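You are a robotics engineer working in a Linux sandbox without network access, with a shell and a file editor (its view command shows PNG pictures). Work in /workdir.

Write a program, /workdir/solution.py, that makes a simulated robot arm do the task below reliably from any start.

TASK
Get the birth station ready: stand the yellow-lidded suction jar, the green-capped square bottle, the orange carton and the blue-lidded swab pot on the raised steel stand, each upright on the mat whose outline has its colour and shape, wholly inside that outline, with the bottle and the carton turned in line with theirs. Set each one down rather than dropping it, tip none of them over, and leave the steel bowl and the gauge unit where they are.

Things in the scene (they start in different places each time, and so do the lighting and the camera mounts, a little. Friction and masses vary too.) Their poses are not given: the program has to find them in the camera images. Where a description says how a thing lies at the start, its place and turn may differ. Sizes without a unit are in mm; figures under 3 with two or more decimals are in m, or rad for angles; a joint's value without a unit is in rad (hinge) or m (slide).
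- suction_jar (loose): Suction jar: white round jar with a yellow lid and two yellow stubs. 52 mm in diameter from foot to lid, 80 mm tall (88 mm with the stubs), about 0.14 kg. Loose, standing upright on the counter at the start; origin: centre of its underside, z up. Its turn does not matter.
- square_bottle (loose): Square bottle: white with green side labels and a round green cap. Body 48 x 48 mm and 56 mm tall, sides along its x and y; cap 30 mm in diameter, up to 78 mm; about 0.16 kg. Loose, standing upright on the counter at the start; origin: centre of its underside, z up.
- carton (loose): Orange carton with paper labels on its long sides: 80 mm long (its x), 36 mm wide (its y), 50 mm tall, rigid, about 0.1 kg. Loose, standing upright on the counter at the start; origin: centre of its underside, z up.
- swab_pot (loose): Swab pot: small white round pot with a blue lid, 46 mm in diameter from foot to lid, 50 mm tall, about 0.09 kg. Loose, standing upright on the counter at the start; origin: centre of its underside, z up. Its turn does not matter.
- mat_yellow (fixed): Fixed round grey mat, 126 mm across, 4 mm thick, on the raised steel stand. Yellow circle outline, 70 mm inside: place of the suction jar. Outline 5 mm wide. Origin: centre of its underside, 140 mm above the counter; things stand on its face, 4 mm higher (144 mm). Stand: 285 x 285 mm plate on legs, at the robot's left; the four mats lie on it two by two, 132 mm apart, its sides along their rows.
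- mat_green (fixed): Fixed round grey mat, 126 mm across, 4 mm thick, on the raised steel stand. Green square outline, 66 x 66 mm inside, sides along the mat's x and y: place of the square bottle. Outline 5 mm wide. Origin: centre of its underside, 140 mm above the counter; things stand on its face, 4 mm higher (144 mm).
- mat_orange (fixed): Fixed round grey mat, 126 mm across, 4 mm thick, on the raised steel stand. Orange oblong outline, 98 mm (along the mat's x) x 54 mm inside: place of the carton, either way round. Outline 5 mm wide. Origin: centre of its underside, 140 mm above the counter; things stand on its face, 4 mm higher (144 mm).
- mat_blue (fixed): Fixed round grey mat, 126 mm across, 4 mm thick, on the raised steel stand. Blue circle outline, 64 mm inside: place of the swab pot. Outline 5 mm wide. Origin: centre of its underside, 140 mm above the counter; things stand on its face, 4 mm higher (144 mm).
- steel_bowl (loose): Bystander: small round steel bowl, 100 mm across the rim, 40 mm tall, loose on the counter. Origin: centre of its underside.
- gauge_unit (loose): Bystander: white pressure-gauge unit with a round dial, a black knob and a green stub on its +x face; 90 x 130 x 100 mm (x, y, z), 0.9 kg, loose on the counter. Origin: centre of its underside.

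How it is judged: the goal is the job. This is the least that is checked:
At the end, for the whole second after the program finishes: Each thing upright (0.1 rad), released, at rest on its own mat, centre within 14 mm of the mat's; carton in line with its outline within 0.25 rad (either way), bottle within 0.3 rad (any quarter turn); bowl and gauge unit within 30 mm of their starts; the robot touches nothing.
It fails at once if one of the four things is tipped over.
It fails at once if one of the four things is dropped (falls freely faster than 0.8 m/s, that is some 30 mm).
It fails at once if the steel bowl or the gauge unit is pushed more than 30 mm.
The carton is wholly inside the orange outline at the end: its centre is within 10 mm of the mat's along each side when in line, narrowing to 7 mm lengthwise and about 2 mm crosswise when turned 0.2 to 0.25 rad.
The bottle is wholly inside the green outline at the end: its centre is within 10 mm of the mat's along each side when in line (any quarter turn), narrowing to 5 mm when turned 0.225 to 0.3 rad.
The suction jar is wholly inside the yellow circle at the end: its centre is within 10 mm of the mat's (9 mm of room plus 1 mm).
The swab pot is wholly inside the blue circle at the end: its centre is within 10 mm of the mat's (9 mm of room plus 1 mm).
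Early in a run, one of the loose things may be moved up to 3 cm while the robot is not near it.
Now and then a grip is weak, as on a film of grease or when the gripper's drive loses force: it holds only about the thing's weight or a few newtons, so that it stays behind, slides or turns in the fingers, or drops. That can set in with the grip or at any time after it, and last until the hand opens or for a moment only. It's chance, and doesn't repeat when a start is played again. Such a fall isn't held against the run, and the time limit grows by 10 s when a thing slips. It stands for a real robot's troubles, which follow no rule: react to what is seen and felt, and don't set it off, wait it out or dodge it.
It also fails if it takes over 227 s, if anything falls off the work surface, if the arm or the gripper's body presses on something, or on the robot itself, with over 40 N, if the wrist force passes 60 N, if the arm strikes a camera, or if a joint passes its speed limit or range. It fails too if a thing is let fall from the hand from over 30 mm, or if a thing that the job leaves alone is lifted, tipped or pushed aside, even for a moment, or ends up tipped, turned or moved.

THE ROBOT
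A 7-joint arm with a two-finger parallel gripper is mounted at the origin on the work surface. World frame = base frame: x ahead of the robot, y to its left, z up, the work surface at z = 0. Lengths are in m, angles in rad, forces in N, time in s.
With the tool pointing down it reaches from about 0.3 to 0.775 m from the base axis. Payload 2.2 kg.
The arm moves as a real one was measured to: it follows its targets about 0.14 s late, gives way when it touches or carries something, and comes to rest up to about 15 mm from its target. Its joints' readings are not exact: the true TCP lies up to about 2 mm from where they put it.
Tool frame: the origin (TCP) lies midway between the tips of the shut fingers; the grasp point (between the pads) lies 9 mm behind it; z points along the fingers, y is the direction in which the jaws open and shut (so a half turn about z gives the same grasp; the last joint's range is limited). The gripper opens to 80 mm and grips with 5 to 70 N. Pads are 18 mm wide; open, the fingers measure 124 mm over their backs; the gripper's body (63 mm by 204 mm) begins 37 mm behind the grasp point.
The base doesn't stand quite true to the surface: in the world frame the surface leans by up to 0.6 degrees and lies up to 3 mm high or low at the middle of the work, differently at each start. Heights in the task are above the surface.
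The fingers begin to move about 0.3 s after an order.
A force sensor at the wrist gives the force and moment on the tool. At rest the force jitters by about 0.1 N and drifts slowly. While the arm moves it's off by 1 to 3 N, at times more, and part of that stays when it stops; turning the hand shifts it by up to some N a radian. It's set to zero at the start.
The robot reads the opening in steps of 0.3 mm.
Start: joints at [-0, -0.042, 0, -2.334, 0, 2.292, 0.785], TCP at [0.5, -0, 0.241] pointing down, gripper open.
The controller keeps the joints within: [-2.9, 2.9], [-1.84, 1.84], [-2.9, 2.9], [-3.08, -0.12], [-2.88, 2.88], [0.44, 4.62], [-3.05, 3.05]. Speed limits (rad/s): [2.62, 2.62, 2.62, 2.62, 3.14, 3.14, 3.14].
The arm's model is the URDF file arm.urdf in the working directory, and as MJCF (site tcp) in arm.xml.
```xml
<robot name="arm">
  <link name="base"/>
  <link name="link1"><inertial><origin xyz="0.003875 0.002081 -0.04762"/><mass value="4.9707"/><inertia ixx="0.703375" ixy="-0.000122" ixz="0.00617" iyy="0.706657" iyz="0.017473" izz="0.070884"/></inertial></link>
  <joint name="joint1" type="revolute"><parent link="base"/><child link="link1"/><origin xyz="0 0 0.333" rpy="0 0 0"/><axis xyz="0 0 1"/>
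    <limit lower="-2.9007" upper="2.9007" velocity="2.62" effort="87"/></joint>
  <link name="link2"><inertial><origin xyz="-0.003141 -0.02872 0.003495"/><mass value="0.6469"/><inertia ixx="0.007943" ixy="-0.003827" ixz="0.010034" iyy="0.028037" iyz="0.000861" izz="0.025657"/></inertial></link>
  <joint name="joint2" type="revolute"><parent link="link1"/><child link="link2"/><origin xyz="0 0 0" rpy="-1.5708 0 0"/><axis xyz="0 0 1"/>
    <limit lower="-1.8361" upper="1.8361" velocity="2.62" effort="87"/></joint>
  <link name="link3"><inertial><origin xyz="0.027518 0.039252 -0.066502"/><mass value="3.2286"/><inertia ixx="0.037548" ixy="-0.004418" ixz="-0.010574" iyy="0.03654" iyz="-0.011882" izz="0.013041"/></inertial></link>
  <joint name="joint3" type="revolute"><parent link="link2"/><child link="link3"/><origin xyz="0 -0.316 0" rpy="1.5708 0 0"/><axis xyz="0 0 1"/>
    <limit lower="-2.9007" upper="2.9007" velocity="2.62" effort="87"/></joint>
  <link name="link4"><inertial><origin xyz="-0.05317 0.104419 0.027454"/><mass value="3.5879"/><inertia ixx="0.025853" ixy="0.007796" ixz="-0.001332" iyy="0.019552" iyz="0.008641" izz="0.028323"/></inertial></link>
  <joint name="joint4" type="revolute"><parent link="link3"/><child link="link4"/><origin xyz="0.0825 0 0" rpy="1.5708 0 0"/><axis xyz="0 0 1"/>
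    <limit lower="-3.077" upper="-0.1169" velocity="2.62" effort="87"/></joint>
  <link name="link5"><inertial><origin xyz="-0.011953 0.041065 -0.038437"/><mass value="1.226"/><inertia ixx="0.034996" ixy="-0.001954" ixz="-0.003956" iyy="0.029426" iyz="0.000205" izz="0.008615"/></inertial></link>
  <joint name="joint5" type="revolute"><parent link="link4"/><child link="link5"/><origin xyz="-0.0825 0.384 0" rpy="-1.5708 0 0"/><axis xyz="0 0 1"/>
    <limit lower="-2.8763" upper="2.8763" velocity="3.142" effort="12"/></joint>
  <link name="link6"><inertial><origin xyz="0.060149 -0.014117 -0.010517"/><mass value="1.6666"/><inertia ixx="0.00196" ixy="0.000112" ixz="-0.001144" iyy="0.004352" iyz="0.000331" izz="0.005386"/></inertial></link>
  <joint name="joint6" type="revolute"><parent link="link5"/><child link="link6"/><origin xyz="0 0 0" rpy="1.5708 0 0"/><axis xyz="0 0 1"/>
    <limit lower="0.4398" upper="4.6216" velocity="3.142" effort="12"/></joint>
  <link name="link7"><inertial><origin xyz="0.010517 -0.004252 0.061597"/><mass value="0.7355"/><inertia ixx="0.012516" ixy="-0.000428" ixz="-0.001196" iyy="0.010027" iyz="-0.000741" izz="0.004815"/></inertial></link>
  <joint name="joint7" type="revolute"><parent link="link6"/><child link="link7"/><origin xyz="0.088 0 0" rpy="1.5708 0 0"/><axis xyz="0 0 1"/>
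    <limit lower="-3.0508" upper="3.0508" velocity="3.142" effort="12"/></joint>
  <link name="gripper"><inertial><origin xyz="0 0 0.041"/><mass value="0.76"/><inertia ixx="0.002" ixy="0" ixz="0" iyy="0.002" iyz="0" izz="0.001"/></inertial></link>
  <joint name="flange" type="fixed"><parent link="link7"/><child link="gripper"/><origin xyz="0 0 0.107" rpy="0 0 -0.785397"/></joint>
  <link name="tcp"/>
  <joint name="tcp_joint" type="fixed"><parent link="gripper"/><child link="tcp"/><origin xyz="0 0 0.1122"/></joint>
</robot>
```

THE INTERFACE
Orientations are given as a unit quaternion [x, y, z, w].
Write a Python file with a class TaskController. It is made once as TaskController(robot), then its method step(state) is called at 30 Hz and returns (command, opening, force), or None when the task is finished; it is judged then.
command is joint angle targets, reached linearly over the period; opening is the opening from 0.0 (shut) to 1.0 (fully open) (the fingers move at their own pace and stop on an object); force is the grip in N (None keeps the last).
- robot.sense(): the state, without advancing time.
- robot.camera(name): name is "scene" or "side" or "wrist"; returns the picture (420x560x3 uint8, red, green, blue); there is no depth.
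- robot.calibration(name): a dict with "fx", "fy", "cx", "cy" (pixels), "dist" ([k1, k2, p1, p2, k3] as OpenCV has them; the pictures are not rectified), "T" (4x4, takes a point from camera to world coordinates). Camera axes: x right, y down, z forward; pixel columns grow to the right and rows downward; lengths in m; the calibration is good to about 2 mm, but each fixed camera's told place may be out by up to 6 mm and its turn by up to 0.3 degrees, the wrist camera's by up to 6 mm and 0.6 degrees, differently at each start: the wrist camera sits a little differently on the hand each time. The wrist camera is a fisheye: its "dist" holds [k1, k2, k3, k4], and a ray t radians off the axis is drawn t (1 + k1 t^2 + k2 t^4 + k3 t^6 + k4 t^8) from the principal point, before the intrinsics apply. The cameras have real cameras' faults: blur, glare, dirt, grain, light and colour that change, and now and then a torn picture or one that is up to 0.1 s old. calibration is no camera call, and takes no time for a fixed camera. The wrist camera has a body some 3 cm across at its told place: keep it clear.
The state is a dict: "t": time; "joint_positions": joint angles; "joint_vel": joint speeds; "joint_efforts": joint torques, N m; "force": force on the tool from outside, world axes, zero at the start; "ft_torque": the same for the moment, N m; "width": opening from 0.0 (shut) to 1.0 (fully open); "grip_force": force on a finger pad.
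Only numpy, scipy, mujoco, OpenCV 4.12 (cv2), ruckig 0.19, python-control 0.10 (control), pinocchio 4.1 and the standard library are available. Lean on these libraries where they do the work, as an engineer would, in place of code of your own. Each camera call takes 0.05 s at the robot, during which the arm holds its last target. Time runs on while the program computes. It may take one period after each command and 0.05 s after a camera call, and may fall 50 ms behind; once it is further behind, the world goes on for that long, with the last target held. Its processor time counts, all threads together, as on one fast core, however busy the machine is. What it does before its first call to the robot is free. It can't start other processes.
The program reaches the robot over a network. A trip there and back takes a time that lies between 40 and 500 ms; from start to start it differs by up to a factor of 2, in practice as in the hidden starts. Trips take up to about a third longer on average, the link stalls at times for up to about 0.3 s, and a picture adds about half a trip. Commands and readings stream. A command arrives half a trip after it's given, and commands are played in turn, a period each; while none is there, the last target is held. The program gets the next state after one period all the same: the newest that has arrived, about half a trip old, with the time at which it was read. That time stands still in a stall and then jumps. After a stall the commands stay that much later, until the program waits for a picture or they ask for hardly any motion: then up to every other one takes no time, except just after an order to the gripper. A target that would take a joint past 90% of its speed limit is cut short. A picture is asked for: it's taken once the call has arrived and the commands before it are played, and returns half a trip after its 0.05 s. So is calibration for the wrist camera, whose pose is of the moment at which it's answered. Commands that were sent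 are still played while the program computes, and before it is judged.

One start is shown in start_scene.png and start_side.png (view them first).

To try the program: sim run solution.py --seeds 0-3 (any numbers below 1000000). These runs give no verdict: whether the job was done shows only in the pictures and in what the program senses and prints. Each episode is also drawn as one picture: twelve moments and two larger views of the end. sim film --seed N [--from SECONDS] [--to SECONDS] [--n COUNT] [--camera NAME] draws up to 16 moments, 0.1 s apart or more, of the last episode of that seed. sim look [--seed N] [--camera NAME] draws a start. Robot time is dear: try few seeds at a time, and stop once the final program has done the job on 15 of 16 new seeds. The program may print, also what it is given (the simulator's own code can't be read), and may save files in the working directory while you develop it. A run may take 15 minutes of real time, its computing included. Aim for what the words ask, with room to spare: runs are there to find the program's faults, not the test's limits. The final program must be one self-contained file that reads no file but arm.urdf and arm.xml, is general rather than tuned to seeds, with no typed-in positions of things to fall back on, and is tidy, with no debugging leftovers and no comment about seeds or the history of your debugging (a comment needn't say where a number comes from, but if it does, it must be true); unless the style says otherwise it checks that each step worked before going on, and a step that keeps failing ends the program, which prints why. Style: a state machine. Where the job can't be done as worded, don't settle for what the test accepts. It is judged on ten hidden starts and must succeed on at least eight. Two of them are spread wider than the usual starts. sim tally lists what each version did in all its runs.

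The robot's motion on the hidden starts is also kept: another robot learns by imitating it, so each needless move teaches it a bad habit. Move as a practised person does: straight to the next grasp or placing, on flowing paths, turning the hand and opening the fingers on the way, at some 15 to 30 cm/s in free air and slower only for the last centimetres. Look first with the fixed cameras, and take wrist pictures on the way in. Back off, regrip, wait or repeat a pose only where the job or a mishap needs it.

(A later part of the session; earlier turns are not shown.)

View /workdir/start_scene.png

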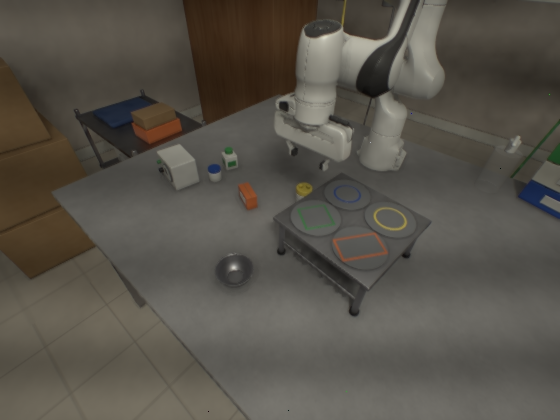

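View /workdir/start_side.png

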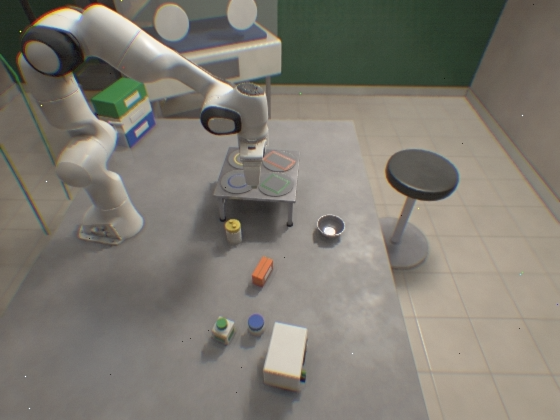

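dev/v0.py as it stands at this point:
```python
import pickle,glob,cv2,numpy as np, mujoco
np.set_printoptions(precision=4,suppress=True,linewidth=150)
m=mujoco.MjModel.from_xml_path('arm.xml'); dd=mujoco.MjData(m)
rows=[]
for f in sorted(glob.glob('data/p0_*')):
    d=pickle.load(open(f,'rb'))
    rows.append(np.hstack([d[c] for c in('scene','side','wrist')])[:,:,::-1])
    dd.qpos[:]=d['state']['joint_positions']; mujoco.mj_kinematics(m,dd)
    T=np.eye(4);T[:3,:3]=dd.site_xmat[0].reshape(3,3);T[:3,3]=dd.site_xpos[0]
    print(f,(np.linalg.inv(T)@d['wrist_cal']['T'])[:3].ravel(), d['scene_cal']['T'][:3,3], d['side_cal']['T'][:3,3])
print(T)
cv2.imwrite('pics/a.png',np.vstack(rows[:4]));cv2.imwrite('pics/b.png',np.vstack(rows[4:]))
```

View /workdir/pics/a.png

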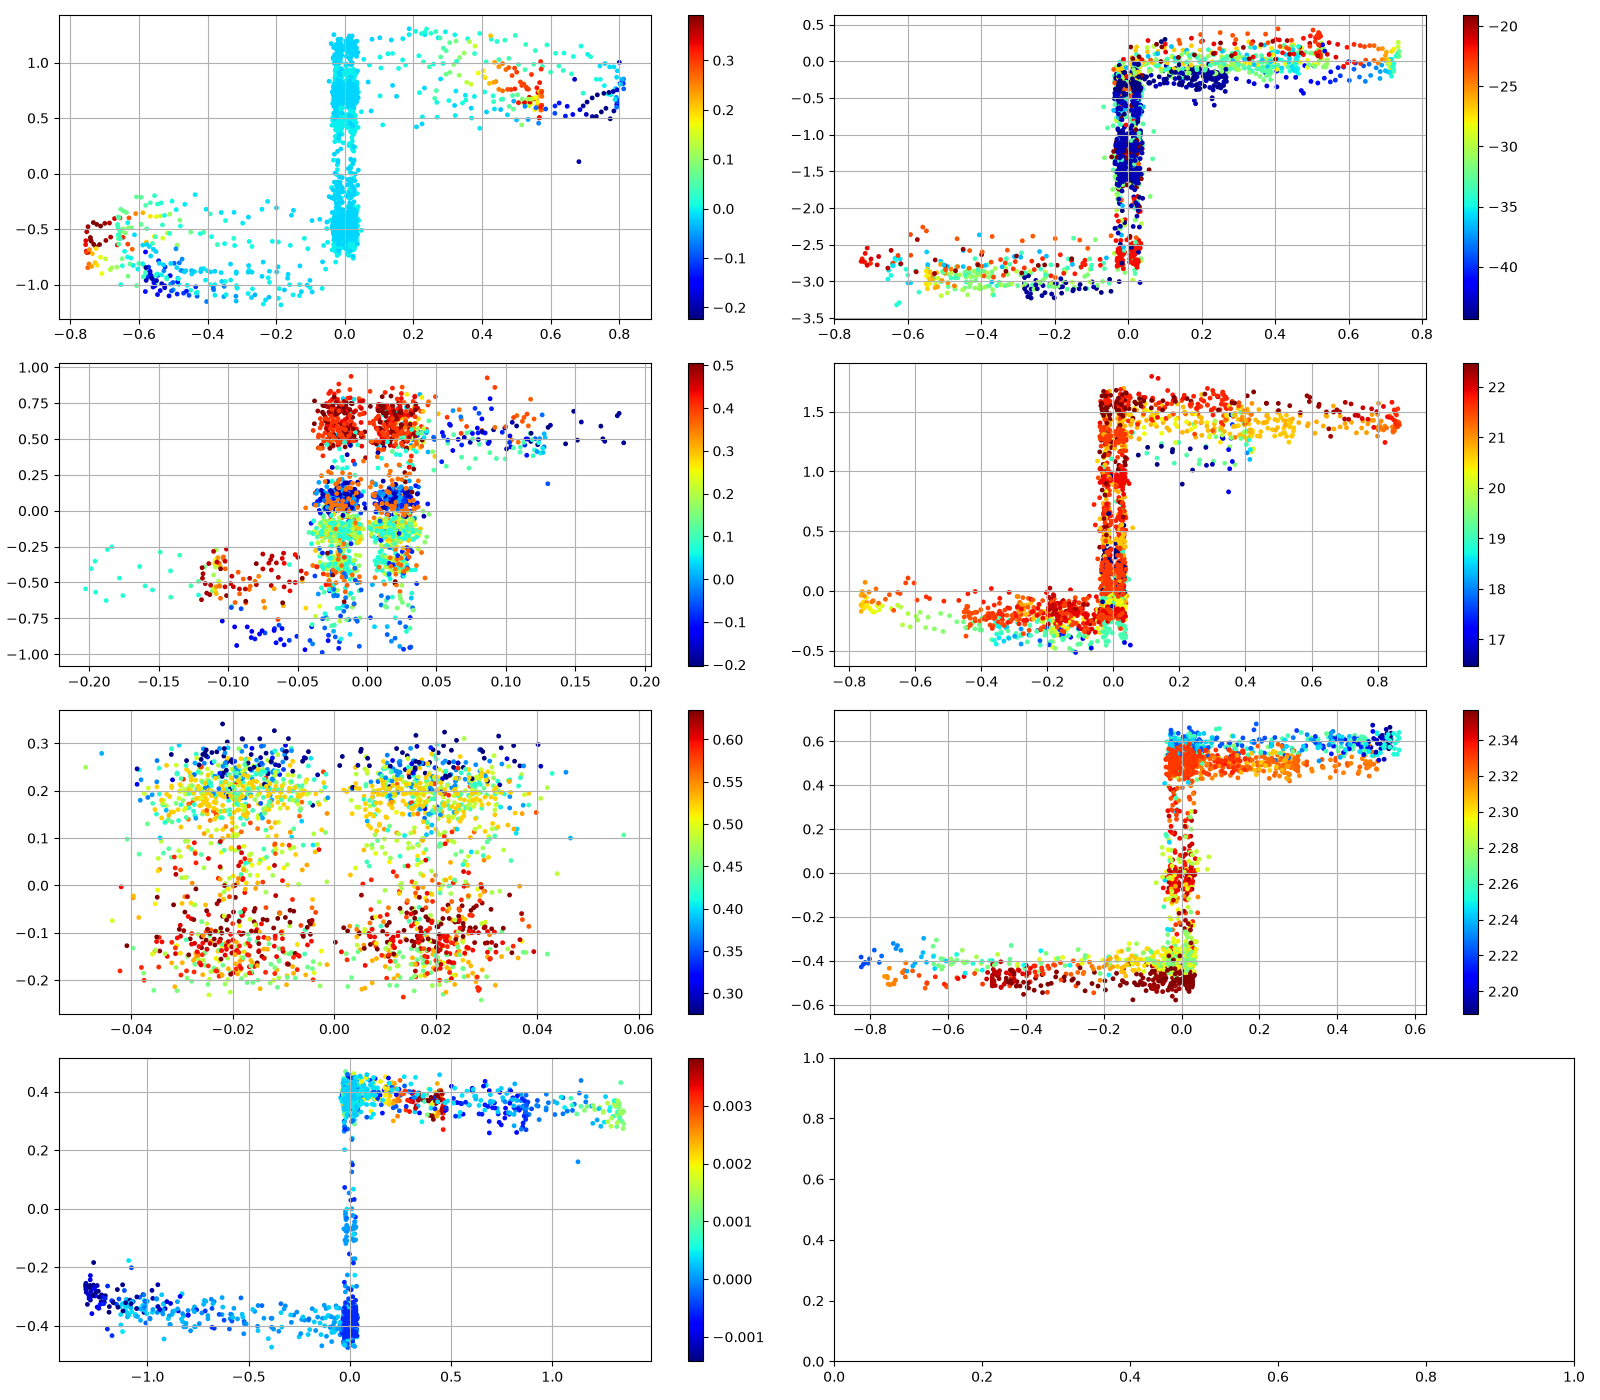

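```bash
cd /workdir; mkdir -p src; cat > src/00_head.py <<'E'
"""Birth station: stand four things on their mats on the raised stand.

The three cameras are fused in one filter (Survey) that fits the known shapes to colour edges and
estimates, along with the poses, the cameras' mounting errors and the counter's lean. A planner
picks the order and the hand's turns that leave the most room. A state machine (TaskController)
then looks, grips, carries, sets down and checks each thing.

Positions are in the counter's frame (the world frame, levelled to the counter) unless said
otherwise. A hand pose is (x, y, z, yaw) of the TCP with the tool pointing down.
"""
import itertools
from collections import deque
from dataclasses import dataclass, field
from enum import Enum, auto

import cv2
import mujoco
import numpy as np
import ruckig
from scipy.ndimage import gaussian_filter1d, maximum_filter1d
from scipy.spatial.transform import Rotation

cv2.setNumThreads(1)

DT = 1 / 30
UP = np.array([0.0, 0.0, 1.0])

STAND_SIDE = 0.285
MAT_LEVEL = 0.144
MAT_PITCH = 0.132
WORK_AREA = (0.22, 0.88, -0.58, 0.62)  # x and y limits of the search for things


def frame(position=(0, 0, 0), rotvec=(0, 0, 0)):
    """4x4 transform from a translation and a rotation vector."""
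    T = np.eye(4)
    T[:3, :3] = cv2.Rodrigues(np.array(rotvec, float))[0]
    T[:3, 3] = position
    return T


def apply(T, points):
    return points @ T[:3, :3].T + T[:3, 3]


def wrap(angle, period=2 * np.pi):
    return (angle + period / 2) % period - period / 2


def turned(xy, angle):
    """Plane vectors turned by an angle; both broadcast."""
    c, s = np.cos(angle), np.sin(angle)
    return np.stack([c * xy[..., 0] - s * xy[..., 1], s * xy[..., 0] + c * xy[..., 1]], -1)


E
cat > src/10_shapes.py <<'E'
# ---------------------------------------------------------------------------------------------
# Shapes: sample points on the edges that a camera can see
# ---------------------------------------------------------------------------------------------

YELLOW, GREEN, ORANGE, BLUE, GREY = range(5)  # picture channels; GREY is brightness
SOLID, PATCH, LINE = range(3)  # rim of a solid, border of a flat patch, middle of a painted line
LINE_WIDTH = 0.005

EDGE = np.dtype([("point", float, 3), ("tangent", float, 3), ("inside", float, 3),
                 ("face_a", float, 3), ("face_b", float, 3), ("channel", int), ("kind", int)])


def edges(point, tangent, inside, face_a, face_b, channel, kind):
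    out = np.zeros(len(point), EDGE)
    for name, value in zip(EDGE.names, (point, tangent, inside, face_a, face_b, channel, kind)):
        out[name] = value
    return out


def spokes(count):
    angle = np.arange(count) * 2 * np.pi / count
    return np.c_[np.cos(angle), np.sin(angle), np.zeros(count)]


def cylinder(radius, bottom, top, channel, count=32):
    out, middle = spokes(count), UP * (bottom + top) / 2
    return np.concatenate([
        edges(out * radius + UP * z, np.cross(UP, out), middle, UP * side, out, channel, SOLID)
        for z, side in ((bottom, -1), (top, 1))])


def box(size, channel, count=6):
    half, axes, parts = np.array(size) / 2, np.eye(3), []
    middle, along = UP * half[2], np.linspace(-0.75, 0.75, count)[:, None]
    for i, j, k in ((0, 1, 2), (1, 2, 0), (2, 0, 1)):
        for a, b in itertools.product((axes[j], -axes[j]), (axes[k], -axes[k])):
            points = middle + (a + b + along * axes[i]) * half
            parts.append(edges(points, axes[i], middle, a, b, channel, SOLID))
    return np.concatenate(parts)


def rectangle(middle, u, v, channel, kind, count):
    """Flat rectangle with half sides u and v, facing along u x v."""
    normal = np.cross(u, v) / np.linalg.norm(np.cross(u, v))
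    along = np.linspace(-0.7, 0.7, count)[:, None]
    return np.concatenate([
        edges(middle + a + along * b, b / np.linalg.norm(b), middle, normal, normal, channel, kind)
        for a, b in ((u, v), (-u, v), (v, u), (-v, u))])


def ring(radius, height, channel, kind, count=36):
    out = spokes(count)
    return edges(out * radius + UP * height, np.cross(UP, out), UP * height, UP, UP, channel, kind)


def oblong_outline(length, width, channel):
    u, v = np.diag([length + LINE_WIDTH, width + LINE_WIDTH, 0])[:2] / 2
    return rectangle(np.zeros(3), u, v, channel, LINE, 9)


def bottle_edges():
    labels = [rectangle(out * 0.0243 + UP * LABEL[0], np.cross(UP, out) * LABEL[1], UP * LABEL[2],
                        GREEN, PATCH, 3) for out in spokes(4)]
    return np.concatenate([cylinder(0.015, CAP0, 0.078, GREEN, 24),
                           box((0.048, 0.048, 0.056), GREY, 4), *labels])

LABEL=[0.028,0.017,0.014]; CAP0=0.064; JAR0=0.068; POT0=0.04

@dataclass(eq=False)
class Body:
    """Something that the cameras locate. Its x, y and yaw are kept by the Survey."""
    name: str
    edges: np.ndarray
    size: tuple = (0, 0, 0)  # of the box or cylinder that holds it
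    period: float = 0.0  # turn after which it looks the same; 0 if it is round
    channel: int = GREY
    level: float = 0.0  # height of what it stands on
    grip_height: float = 0.0  # of the grasp point above its underside
    mass: float = 0.0
    mat: "Body" = None


def make_bodies():
    """The four things (each with its mat), the gauge unit and the bowl."""
    def mat(name, outline, period):
        return Body(name + " mat", outline, period=period, channel=outline["channel"][0],
                    level=MAT_LEVEL)

    things = [
        Body("suction jar", cylinder(0.026, JAR0, 0.080, YELLOW), (0.052, 0.052, 0.088), 0.0,
             YELLOW, grip_height=0.063, mass=0.14,
             mat=mat("yellow", ring(0.0375, 0, YELLOW, LINE), 0.0)),
        Body("square bottle", bottle_edges(), (0.048, 0.048, 0.078), np.pi / 2,
             GREEN, grip_height=0.048, mass=0.16,
             mat=mat("green", oblong_outline(0.066, 0.066, GREEN), np.pi / 2)),
        Body("carton", box((0.080, 0.036, 0.050), ORANGE), (0.080, 0.036, 0.050), np.pi,
             ORANGE, grip_height=0.033, mass=0.10,
             mat=mat("orange", oblong_outline(0.098, 0.054, ORANGE), np.pi)),
        Body("swab pot", cylinder(0.023, POT0, 0.050, BLUE), (0.046, 0.046, 0.050), 0.0,
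             BLUE, grip_height=0.032, mass=0.09,
             mat=mat("blue", ring(0.0345, 0, BLUE, LINE), 0.0)),
    ]
    gauge = Body("gauge unit", box((0.090, 0.130, 0.100), GREY), (0.125, 0.130, 0.100), np.pi)
    bowl = Body("steel bowl", ring(0.050, 0.040, GREY, PATCH), (0.100, 0.100, 0.040))
    return things, gauge, bowl


E
cat > src/20_vision.py <<'E'
# ---------------------------------------------------------------------------------------------
# Pictures
# ---------------------------------------------------------------------------------------------

HUES = ((50, 22), (138, 45), (17, 20), (226, 40))  # centre and half width in degrees, by channel


def grid(x0, x1, y0, y1, step):
    return np.stack(np.meshgrid(np.arange(x0, x1, step), np.arange(y0, y1, step)), -1)


def sample(image, uv):
    uv = uv.astype(np.float32)
    return cv2.remap(image, uv, None, cv2.INTER_LINEAR, borderMode=cv2.BORDER_REPLICATE)


class Picture:
    """One picture, split into a channel for each of the four colours and one for brightness."""

    def __init__(self, camera, rgb, calibration, told_pose):
        self.camera, self.calibration, self.told_pose = camera, calibration, told_pose
        self.height, self.width = rgb.shape[:2]
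        image = cv2.GaussianBlur(cv2.medianBlur(rgb, 3) if camera == "side" else rgb, (0, 0), 0.6)
        image = image.astype(np.float32) + 1

        counter = grid(0.3, 0.8, -0.4, 0.4, 0.02).reshape(-1, 2)
        uv, seen = self.project(apply(np.linalg.inv(told_pose), np.c_[counter, 0 * counter[:, 0]]))
        grey = sample(image, uv[seen][None])[0] if seen.sum() > 20 else image[::9, ::9].reshape(-1, 3)
        gains = np.median(grey.mean(1, keepdims=True) / grey, axis=0)
        mix = np.array([[1, -0.5, -0.5], [0, 0.866, -0.866], [1 / 3, 1 / 3, 1 / 3]]) * gains
        a, b, light = cv2.split(cv2.transform(image, mix))
        chroma, hue = cv2.cartToPolar(a, b, angleInDegrees=True)
        ambient = cv2.blur(light, (41, 41)) + 12
        chroma /= ambient
        self.channels = [chroma * np.maximum(0, 1 - ((hue - centre) / width) ** 4)
                         for centre, width in HUES]
        self.channels.append(light / ambient)
        self.light = light / np.median(grey)
        self.rgb = rgb

    def project(self, points):
        """Pixels of points given in the camera's frame, and which of them are in view."""
        c, k = self.calibration, self.calibration["dist"]
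        x, y, z = points[..., 0], points[..., 1], points[..., 2]
        if self.camera == "wrist":
            r = np.hypot(x, y) + 1e-9
            t = np.arctan2(r, z)
            t2 = t * t
            scale = t * (1 + t2 * (k[0] + t2 * (k[1] + t2 * (k[2] + t2 * k[3])))) / r
            u, v, ahead = x * scale, y * scale, t < 1.3
        else:
            x, y = x / z, y / z
            r2 = x * x + y * y
            scale = 1 + r2 * (k[0] + r2 * (k[1] + r2 * k[4]))
            u = x * scale + 2 * k[2] * x * y + k[3] * (r2 + 2 * x * x)
            v = y * scale + 2 * k[3] * x * y + k[2] * (r2 + 2 * y * y)
            ahead = (z > 0) & (r2 < 1.7)
        u, v = c["fx"] * u + c["cx"], c["fy"] * v + c["cy"]
        seen = ahead & (u > 3) & (u < self.width - 4) & (v > 3) & (v < self.height - 4)
        if self.camera == "wrist":
            seen &= v < 328 - 7e-4 * (u - 280) ** 2  # the gripper's body fills the rest
        return np.stack([u, v], -1), seen


class Contour:
    """The edges of a body as one picture should show them, given both poses in a common frame."""

    def __init__(self, picture, camera_pose, body_edges, body_pose):
        self.picture = picture
        to_camera = np.linalg.inv(camera_pose) @ body_pose
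        ray = np.linalg.inv(to_camera)[:3, 3] - body_edges["point"]
        ray /= np.linalg.norm(ray, axis=1, keepdims=True)
        a, b = (np.sum(ray * body_edges[face], 1) for face in ("face_a", "face_b"))
        shown = body_edges[np.where(body_edges["kind"] == SOLID, a * b < 0, a > 0.2)]
        local = apply(to_camera, shown["point"])
        uv, seen = picture.project(local[:, None] + np.r_[np.zeros((1, 3)), np.eye(3) * 1e-4])
        keep = seen[:, 0]
        shown, uv = shown[keep], uv[keep]
        self.expected = len(keep)
        self.channel, self.kind, self.uv = shown["channel"], shown["kind"], uv[:, 0]
        self.points = apply(body_pose, shown["point"])
        # pixels moved per metre, by axis of the common frame
        self.flow = ((uv[:, 1:] - uv[:, :1]) / 1e-4).transpose(0, 2, 1) @ camera_pose[:3, :3].T

        tangent = shown["tangent"] @ body_pose[:3, :3].T
        outward = self.points - apply(body_pose, shown["inside"])
        outward -= tangent * np.sum(outward * tangent, 1, keepdims=True)
        outward /= np.linalg.norm(outward, axis=1, keepdims=True)
        normal = np.einsum("nij,nj->ni", self.flow, tangent)[:, ::-1] * (1, -1)
        normal /= np.linalg.norm(normal, axis=1, keepdims=True) + 1e-9
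        gradient = np.einsum("ni,nij->nj", normal, self.flow)
        across = np.sum(gradient * outward, 1)
        self.normal = normal * np.sign(across)[:, None]
        self.gradient = gradient * np.sign(across)[:, None]
        self.half_width = np.where(self.kind == LINE, np.abs(across) * LINE_WIDTH / 2, 0)

    def contrast(self, uv, reach):
        """How much like its edge each sample looks at pixels uv (sample, try, 2)."""
        out = np.zeros(uv.shape[:2], np.float32)
        for channel in np.unique(self.channel):
            rows = self.channel == channel
            image, at, normal = self.picture.channels[channel], uv[rows], self.normal[rows, None]
            if self.kind[rows][0] == LINE:
                inner = np.maximum(self.half_width[rows] - 1, 0)[:, None, None] * normal
                outer = inner + (reach + 1.5) * normal
                out[rows] = (sample(image, at - inner) + sample(image, at + inner)
                             - sample(image, at - outer) - sample(image, at + outer))
            else:
                step = sample(image, at - reach * normal) - sample(image, at + reach * normal)
                out[rows] = np.abs(step) if channel == GREY else step
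        return out

    def match(self, shifts, reach):
        """Score from 0 to 1 for each of the shifts (try, 2) of the body along x and y."""
        if len(self.uv) == 0:
            return np.zeros(len(shifts))
        uv = self.uv[:, None] + (self.flow[:, :, :2] @ shifts.T).transpose(0, 2, 1)
        contrast = self.contrast(uv, reach)
        contrast /= np.abs(contrast) + 0.15
        weight = np.where(self.channel == GREY, 0.5, 1.0)
        return weight @ contrast / weight.sum() * len(self.uv) / self.expected

    def measure(self, window):
        """Distance in pixels from each sample to the edge found near it, and the trust in it."""
        if len(self.uv) == 0:
            return np.zeros(0), np.zeros(0)
        steps = np.arange(-window, window + 0.1, 0.5)
        contrast = self.contrast(self.uv[:, None] + steps[:, None] * self.normal[:, None], 1.0)
        contrast = gaussian_filter1d(contrast, 1.0, axis=1, mode="nearest")
        best = np.argmax(contrast * (1 - 0.4 * (steps / window) ** 2), 1)
        rows = np.arange(len(best))
        for _ in range(2):
            best = np.clip(best, 1, len(steps) - 2)
            best += np.argmax([contrast[rows, best + i] for i in (-1, 0, 1)], 0) - 1
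        inner = np.clip(best, 1, len(steps) - 2)
        left, peak, right = (contrast[rows, inner + i] for i in (-1, 0, 1))
        fine = np.clip(0.5 * (right - left) / np.maximum(2 * peak - left - right, 1e-6), -1, 1)
        trust = np.clip((peak - 0.04) / 0.12, 0, 1) * (best == inner)
        return steps[inner] + 0.5 * fine, trust


# ---------------------------------------------------------------------------------------------
# Survey: where everything is
# ---------------------------------------------------------------------------------------------

class Survey:
    """Iterated Kalman filter over the bodies' poses, the cameras' errors and the counter's lean."""

    COUNTER, JOINTS = slice(0, 3), slice(3, 9)
    CAMERA = {"scene": slice(9, 15), "side": slice(15, 21), "wrist": slice(21, 27)}
    PIVOT = np.array([0.55, 0.0, 0.0])
    JOINTS_SIGMA = [0.0006] * 3 + [0.0015] * 3  # the wrist camera's pose error, new each picture
    LOOSE_SIGMA = [0.02, 0.02, 0.3]

    def __init__(self, bodies):
        self.slot = {body: slice(27 + 3 * i, 30 + 3 * i) for i, body in enumerate(bodies)}
        sigma = np.r_[0.002, 0.005, 0.005, self.JOINTS_SIGMA,
                      [0.003] * 3, [0.003] * 3, [0.003] * 3, [0.003] * 3, [0.003] * 3, [0.006] * 3,
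                      self.LOOSE_SIGMA * len(bodies)]
        self.x, self.P = np.zeros(len(sigma)), np.diag(sigma ** 2)

    def pose(self, body):
        return self.x[self.slot[body]].copy()

    def forget(self, slot, value, sigma):
        self.x[slot] = value
        self.P[slot, :] = self.P[:, slot] = 0
        self.P[slot, slot] = np.diag(np.square(sigma))

    def put(self, body, pose):
        self.forget(self.slot[body], pose, self.LOOSE_SIGMA)

    def counter(self):
        """Transform from the counter's frame to the world."""
        height, roll, pitch = self.x[self.COUNTER]
        return frame(self.PIVOT + UP * height, (roll, pitch, 0)) @ frame(-self.PIVOT)

    def camera_pose(self, picture):
        error = self.x[self.CAMERA[picture.camera]]
        if picture.camera == "wrist":
            error = error + self.x[self.JOINTS]
        return np.linalg.inv(self.counter()) @ picture.told_pose @ frame(error[:3], error[3:])

    def contour(self, picture, body, pose):
        placed = frame((pose[0], pose[1], body.level), UP * pose[2])
        return Contour(picture, self.camera_pose(picture), body.edges, placed)

    def search(self, pictures, body, pose, span, step, turns=(0.0,), reach=2.0):
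        """Best score and pose on a grid about a pose."""
        shifts = grid(-span, span + step / 2, -span, span + step / 2, step).reshape(-1, 2)
        best = (-np.inf, pose)
        for turn in turns if body.period else (0.0,):
            tried = pose + (0, 0, turn)
            score = sum(self.contour(p, body, tried).match(shifts, reach) for p in pictures)
            i = np.argmax(score)
            if score[i] > best[0]:
                best = (score[i], tried + np.r_[shifts[i], 0])
        return best

    def rows(self, picture, body, window):
        """Jacobian, misfit in pixels, trust and weight of a body's edge samples in a picture."""
        pose, camera = self.pose(body), self.camera_pose(picture)
        contour = self.contour(picture, body, pose)
        misfit, trust = contour.measure(window)
        g, points = contour.gradient, contour.points
        J = np.zeros((len(g), len(self.x)))
        J[:, self.slot[body]] = np.c_[g[:, :2], np.cross(points - np.r_[pose[:2], 0], g)[:, 2]
                                      * (body.period > 0)]
        J[:, self.COUNTER] = np.c_[g[:, 2], np.cross(points - self.PIVOT, g)[:, :2]]
        J[:, self.CAMERA[picture.camera]] = -np.c_[
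            g @ camera[:3, :3], np.cross(points - camera[:3, 3], g) @ camera[:3, :3]]
        if picture.camera == "wrist":
            J[:, self.JOINTS] = J[:, self.CAMERA["wrist"]]
        # An edge's error is partly in pixels and partly in the model; neighbours share it.
        variance = 0.7 ** 2 + (0.0006 * np.linalg.norm(g, axis=1)) ** 2
        variance *= np.where(contour.channel == GREY, 25, np.where(contour.kind == LINE, 2, 4))
        return J, misfit, trust, 1 / variance

    def update(self, pictures, bodies, start=None, windows=(6, 4, 3)):
        """Fit the bodies to the pictures, from the poses in start where it has one.

        Returns for each body the share of its edge samples that fit, in its best picture.
        """
        self.forget(self.JOINTS, 0, self.JOINTS_SIGMA)
        prior, information = self.x.copy(), np.linalg.inv(self.P)
        for body, pose in (start or {}).items():
            self.x[self.slot[body]] = pose
        pairs = list(itertools.product(pictures, bodies))
        for window in windows:
            parts = [self.rows(picture, body, window) for picture, body in pairs]
            J, misfit, trust, weight = (np.concatenate(column) for column in zip(*parts))
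            change = np.zeros_like(prior)
            for scale in (window / 2, window / 3, window / 3):
                w = weight * trust / (1 + ((misfit - J @ change) / scale) ** 2)
                H = information + (J.T * w) @ J
                change = np.linalg.solve(H, J.T @ (w * misfit) + information @ (prior - self.x))
            self.x += change
        self.P = np.linalg.inv(H)
        share = dict.fromkeys(bodies, 0.0)
        for (_, body), (J, misfit, trust, _) in zip(pairs, parts):
            fits = (np.abs(misfit - J @ change) < 1.5) & (trust > 0.3)
            share[body] = max(share[body], fits.sum() / max(len(fits), 20))
        return share

    def overhead(self, picture, image, cells, height):
        """An image of a picture redrawn on a level grid."""
        points = np.dstack([cells, np.full(cells.shape[:2], height)])
        local = apply(np.linalg.inv(self.camera_pose(picture)), points)
        uv, seen = picture.project(local.astype(np.float32))
        return sample(image, uv) * seen[(...,) + (None,) * (image.ndim - 2)]


CELL = 0.004
CELLS = grid(*WORK_AREA, CELL)


def peaks(score, count, spacing=0.04):
    """Positions of the highest separate peaks of a score on CELLS."""
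    score, found = score.copy(), []
    for _ in range(count):
        row, column = np.unravel_index(np.argmax(score), score.shape)
        found.append(CELLS[row, column])
        cv2.circle(score, (int(column), int(row)), int(spacing / CELL), float(score.min()), -1)
    return found


def all_turns(body, step):
    return np.arange(0, body.period, step) if body.period else (0.0,)


def polish(survey, pictures, body, places, span, turn_step=0.15):
    """Best score and pose of a body near any of the places, at any turn."""
    turns = all_turns(body, turn_step)
    _, pose = max((survey.search(pictures, body, np.r_[place, 0], span, span / 5, turns, 2.5)
                   for place in places), key=lambda found: found[0])
    return survey.search(pictures, body, pose, 0.006, 0.002, np.linspace(-1, 1, 5) * turn_step)


def find_mats(survey, pictures, mats):
    """Poses of the four outlines, sought together as the corners of a square."""
    radius = np.linalg.norm(grid(-0.072, 0.074, -0.072, 0.074, CELL), axis=-1)
    scores = []
    for mat in mats:
        reach = np.linalg.norm(mat.edges["point"], axis=1)
        band = (radius > reach.min() - 0.005) & (radius < reach.max() + 0.005)
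        rest = ~band & (radius < reach.max() + 0.018)
        kernel = (band / band.sum() - rest / rest.sum()).astype(np.float32)
        colour = sum(survey.overhead(p, np.minimum(p.channels[mat.channel], 0.3), CELLS, MAT_LEVEL)
                     for p in pictures)
        score = cv2.filter2D(colour, -1, kernel)
        scores.append(score / max(score.max(), 1e-6))
    spread = [cv2.dilate(score, np.ones((3, 3))) for score in scores]
    corners = turned(np.array([[0, 0], [1, 0], [1, 1], [0, 1]]) * MAT_PITCH,
                     np.radians(np.arange(0, 360, 2))[:, None])
    best = (-np.inf, None)
    for first, score in enumerate(scores):
        others = [i for i in range(4) if i != first]
        for anchor in peaks(score, 2):
            places = anchor + corners
            cells = (places - CELLS[0, 0]) / CELL
            value = [sample(s, cells) for s in spread]
            for order in itertools.permutations(others):
                order = (first, *order)
                total = sum(value[i][:, corner] for corner, i in enumerate(order))
                if total.max() > best[0]:
                    best = (total.max(), dict(zip(order, places[np.argmax(total)])))
    return {mats[i]: polish(survey, pictures, mats[i], [place], 0.015)[1]
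            for i, place in best[1].items()}


def find_thing(survey, pictures, thing, free):
    """Score and pose of an upright thing, sought by its colour on the free cells."""
    height = thing.level + thing.size[2] - 0.01
    colour = sum(survey.overhead(p, np.minimum(p.channels[thing.channel], 0.5), CELLS, height)
                 for p in pictures)
    places = peaks(cv2.GaussianBlur(colour, (0, 0), 0.01 / CELL) * free, 2)
    return polish(survey, pictures, thing, places, 0.02)


def find_gauge(survey, pictures, gauge, free):
    """The gauge unit's top is the large patch that is bright in every view."""
    views = [survey.overhead(p, np.minimum(p.light, 1.8), CELLS, gauge.size[2]) for p in pictures]
    score = 0
    for view in views:
        seen = (view > 0).astype(np.float32)
        around = cv2.blur(view, (55, 55)) / (cv2.blur(seen, (55, 55)) + 1e-3)
        score = score + np.clip(view / (around + 1e-3) - 1, -0.25, 0.25) * seen
    places = peaks(cv2.blur(score, (21, 21)) * free, 3, 0.08)
    return polish(survey, pictures, gauge, places, 0.035)[1]


def find_bowl(survey, pictures, bowl, free):
    """The bowl's rim is a circle of edges that face its middle."""
    offset = grid(-0.06, 0.062, -0.06, 0.062, CELL)
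    band = np.exp(-((np.linalg.norm(offset, axis=-1) - bowl.size[0] / 2) / CELL) ** 2)
    twice = 2 * np.arctan2(offset[..., 1], offset[..., 0])
    cosine = sine = 0
    for picture in pictures:
        view = survey.overhead(picture, picture.channels[GREY], CELLS, bowl.size[2])
        gx, gy = cv2.Sobel(view, -1, 1, 0), cv2.Sobel(view, -1, 0, 1)
        norm = gx * gx + gy * gy + 0.3
        cosine, sine = cosine + (gx * gx - gy * gy) / norm, sine + 2 * gx * gy / norm
    score = (cv2.filter2D(cosine, -1, band * np.cos(twice))
             + cv2.filter2D(sine, -1, band * np.sin(twice)))
    return polish(survey, pictures, bowl, peaks(score * free, 2), 0.01)[1]


def stand_pose(mat_places):
    """Middle and turn of the stand, from its mats' centres."""
    middle = np.mean(mat_places, axis=0)
    spokes_out = (mat_places - middle) @ (1, 1j)
    return np.r_[middle, np.angle(-np.sum(spokes_out ** 4)) / 4]


def box_distance(xy, pose, size):
    """Signed distance in the plane to a rectangle."""
    d = np.abs(turned(xy - pose[:2], -pose[2])) - np.array(size[:2]) / 2
    return np.hypot(*np.moveaxis(np.maximum(d, 0), -1, 0)) + np.minimum(np.maximum(d[..., 0], d[..., 1]), 0)


E
cat > dev/t1.py <<'E'
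import pickle,glob,sys,time
exec(''.join(open('src/'+f).read() for f in ['00_head.py','10_shapes.py','20_vision.py']))
np.set_printoptions(precision=1,suppress=True,linewidth=170)
def first(pics,verbose=True):
    things,gauge,bowl=make_bodies(); mats=[t.mat for t in things]; B=things+mats+[gauge,bowl]
    S=Survey(B); t0=time.process_time()
    for m,p in find_mats(S,pics,mats).items(): S.put(m,p)
    t1=time.process_time()
    sp=stand_pose(np.array([S.pose(m)[:2] for m in mats]))
    free=(box_distance(CELLS,sp,(STAND_SIDE,)*2)>0).astype(np.float32)
    sc=[]
    for t in things:
        s,p=find_thing(S,pics,t,free); S.put(t,p); sc.append(round(float(s),2))
    t2=time.process_time()
    free=(box_distance(CELLS,sp,(STAND_SIDE,)*2)>0.04).astype(np.float32)
    S.put(gauge,find_gauge(S,pics,gauge,free)); S.put(bowl,find_bowl(S,pics,bowl,free))
    t3=time.process_time()
    sh=S.update(pics,B,windows=(7,5,3,3)); t4=time.process_time()
    if verbose:
        M=np.array([S.pose(m)[:2] for m in mats])
        print('time',np.diff([t0,t1,t2,t3,t4])*1000,sc,'share',np.array(list(sh.values()))*100)
        print('  cams',S.x[:3]*1000,S.x[9:27]*1000); print('  pitch',np.sort([np.linalg.norm(a-b) for a,b in itertools.combinations(M,2)])*1000, 'stand',stand_pose(M)*1000,'gauge',S.pose(gauge)*1000,'bowl',S.pose(bowl)*1000)
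    return S,B
def draw(S,B,p,k=2):
    im=cv2.resize(p.rgb[:,:,::-1],None,fx=k,fy=k,interpolation=cv2.INTER_CUBIC)
    im=cv2.convertScaleAbs(im,alpha=120/im.mean())
    for b in B:
        c=S.contour(p,b,S.pose(b))
        for uv in c.uv: cv2.circle(im,tuple(np.round((uv+.5)*k-.5).astype(int).tolist()),1,(255,0,255),-1)
    return im
if __name__=='__main__':
  rows=[]
  for f in sorted(glob.glob('data/p0_*')):
    d=pickle.load(open(f,'rb')); t=time.process_time()
    pics=[Picture(c,d[c],d[c+'_cal'],d[c+'_cal']['T']) for c in('scene','side','wrist')]
    print(f,time.process_time()-t)
    S,B=first(pics)
    rows.append(np.hstack([draw(S,B,pics[0])[240:700,240:1000],draw(S,B,pics[1])[300:760,380:760],cv2.resize(draw(S,B,pics[2])[:640],(805,460),interpolation=cv2.INTER_AREA)]))
  cv2.imwrite('pics/a.png',np.vstack(rows[:4]));cv2.imwrite('pics/b.png',np.vstack(rows[4:8]))
E
OMP_NUM_THREADS=1 python dev/t1.py
```

View /workdir/pics/a.png

```text
data/p0_0_1175.pkl 0.23622737100000002
time [284.1 339.1 341.5 312.2] [1.97, 1.24, 1.84, 2.02] share [100.   88.3 100.  100.  100.  100.  100.  100.   88.9  69.4]
  cams [-1.6  7.2 -2.1] [ -0.8  -1.6  -2.    3.   -2.1   1.3  -3.6   1.1  -2.3  -1.1  -2.9   2.1  -2.8  -2.7  -1.1   1.3   1.1 -10.2]
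  pitch [132.  132.1 132.1 132.2 186.7 186.9] stand [ 543.5  232.9 -121. ] gauge [ 590.  -438.1  108.7] bowl [746.4 -49.7   0. ]
data/p0_1_1173.pkl 0.2829060550000002
time [469.1 546.6 502.1 358.1] [2.3, 1.33, 2.11, 2.26] share [100.   86.7 100.  100.  100.  100.  100.  100.   80.6  80.6]
  cams [-1.8  4.   6.8] [ 1.7 -2.2 -2.7  1.4  0.2  1.  -1.1 -0.6 -1.4  1.1 -0.3 -0.1  1.1 -1.9  0.1  3.9  4.2 -0.9]
  pitch [131.5 131.6 132.2 132.6 186.5 186.8] stand [459.1 302.8 131.5] gauge [ 642.7 -504.7  222.9] bowl [750.  -23.2   0. ]
data/p0_2_1176.pkl 0.3028533339999999
time [431.  514.7 431.5 317.9] [2.25, 1.62, 2.22, 2.21] share [100.   98.3 100.  100.  100.  100.  100.  100.   80.6  72.2]
  cams [-1.5  2.2 -5.7] [-1.1 -0.7 -0.8  2.2  1.2  0.4 -0.8 -0.6 -3.9  2.7 -1.2  0.1 -2.9 -0.4  0.7  0.6  8.9 -3.2]
  pitch [131.8 132.  132.  132.1 186.7 186.7] stand [609.2 157.5  26.1] gauge [ 548.2 -486.7 2802.9] bowl [811.7 -57.    0. ]
data/p0_3_1170.pkl 0.3263620629999995
time [367.5 288.4 256.3 279.4] [2.27, 1.55, 2.02, 2.23] share [100.   91.7 100.  100.  100.  100.  100.  100.   77.8  95.8]
  cams [ 1.2 10.   3.5] [-0.1  2.3  0.7 -1.3 -1.2  1.3 -1.1  1.  -2.1 -0.8 -1.1 -0.2 -1.8 -0.1  1.5  1.7  6.9  1.7]
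  pitch [132.4 132.5 132.5 132.6 187.2 187.5] stand [ 481.1  270.8 -147. ] gauge [ 591.2 -456.3  172.3] bowl [760.4 -17.9   0. ]
data/p0_4_1716.pkl 0.309855593
time [428.8 367.5 281.1 194.5] [2.27, 1.5, 2.17, 2.12] share [100.   86.7 100.  100.  100.   69.4 100.  100.   91.7  44.4]
  cams [-0.8  3.4  5.4] [ 0.1  2.7  0.6 -2.1 -0.3  0.8  0.9  0.6 -1.9 -0.8  1.5 -0.  -0.8  3.  -2.4  2.6  1.9 -1.1]
  pitch [132.4 132.6 132.7 132.8 187.3 187.8] stand [ 443.4  314.  -126. ] gauge [ 565.5 -473.5 2790.8] bowl [ 557.8 -465.1    0. ]
data/p0_5_1749.pkl 0.24456451399999857
time [310.6 326.4 243.3 190.1] [2.18, 1.34, 1.95, 2.11] share [100.   85.4 100.  100.  100.  100.  100.  100.   83.3  47.2]
  cams [1.5 4.2 3.8] [-0.1 -0.   1.1  0.1  1.5  1.1 -0.3  1.6 -2.8 -1.2 -1.  -0.7 -3.8 -1.6  3.1  7.1  6.1 -1.7]
  pitch [132.1 132.2 132.2 132.7 187.  187.2] stand [552.7 165.1 -36.8] gauge [ 582.2 -509.     3.2] bowl [ 580.8 -462.6    0. ]
data/p0_6_1746.pkl 0.22303360300000108
time [262.1 420.3 408.7 335.5] [2.24, 1.43, 2.07, 2.16] share [100.   83.3 100.  100.  100.  100.  100.  100.   83.3  44.4]
  cams [-0.9  8.   0.2] [-0.9  0.3  0.2  0.2 -0.1  1.4  1.2  1.4  0.7 -2.4  2.   1.3 -1.5  3.  -3.   0.3  7.3 -8.3]
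  pitch [132.2 132.2 132.4 132.6 187.1 187.2] stand [576.5 162.7 -62.7] gauge [ 605.7 -455.7   -5.7] bowl [ 606.6 -406.     0. ]
data/p0_7_1801.pkl 0.2839266380000005
time [362.8 338.7 256.3 189.9] [2.35, 1.69, 2.22, 1.69] share [100.   91.7 100.  100.  100.  100.  100.  100.   83.3  72.2]
  cams [ 0.4  8.3 -0.4] [-0.2  1.  -0.9  0.1 -1.6 -0.1  0.2  0.5 -0.8 -1.8  0.8  1.6 -0.3  0.9  1.3  1.4  2.  -0.4]
  pitch [132.3 132.4 132.4 132.5 187.2 187.3] stand [568.9 176.9 -82.2] gauge [ 588.6 -490.6   60.1] bowl [788.3 -24.2   0. ]
```

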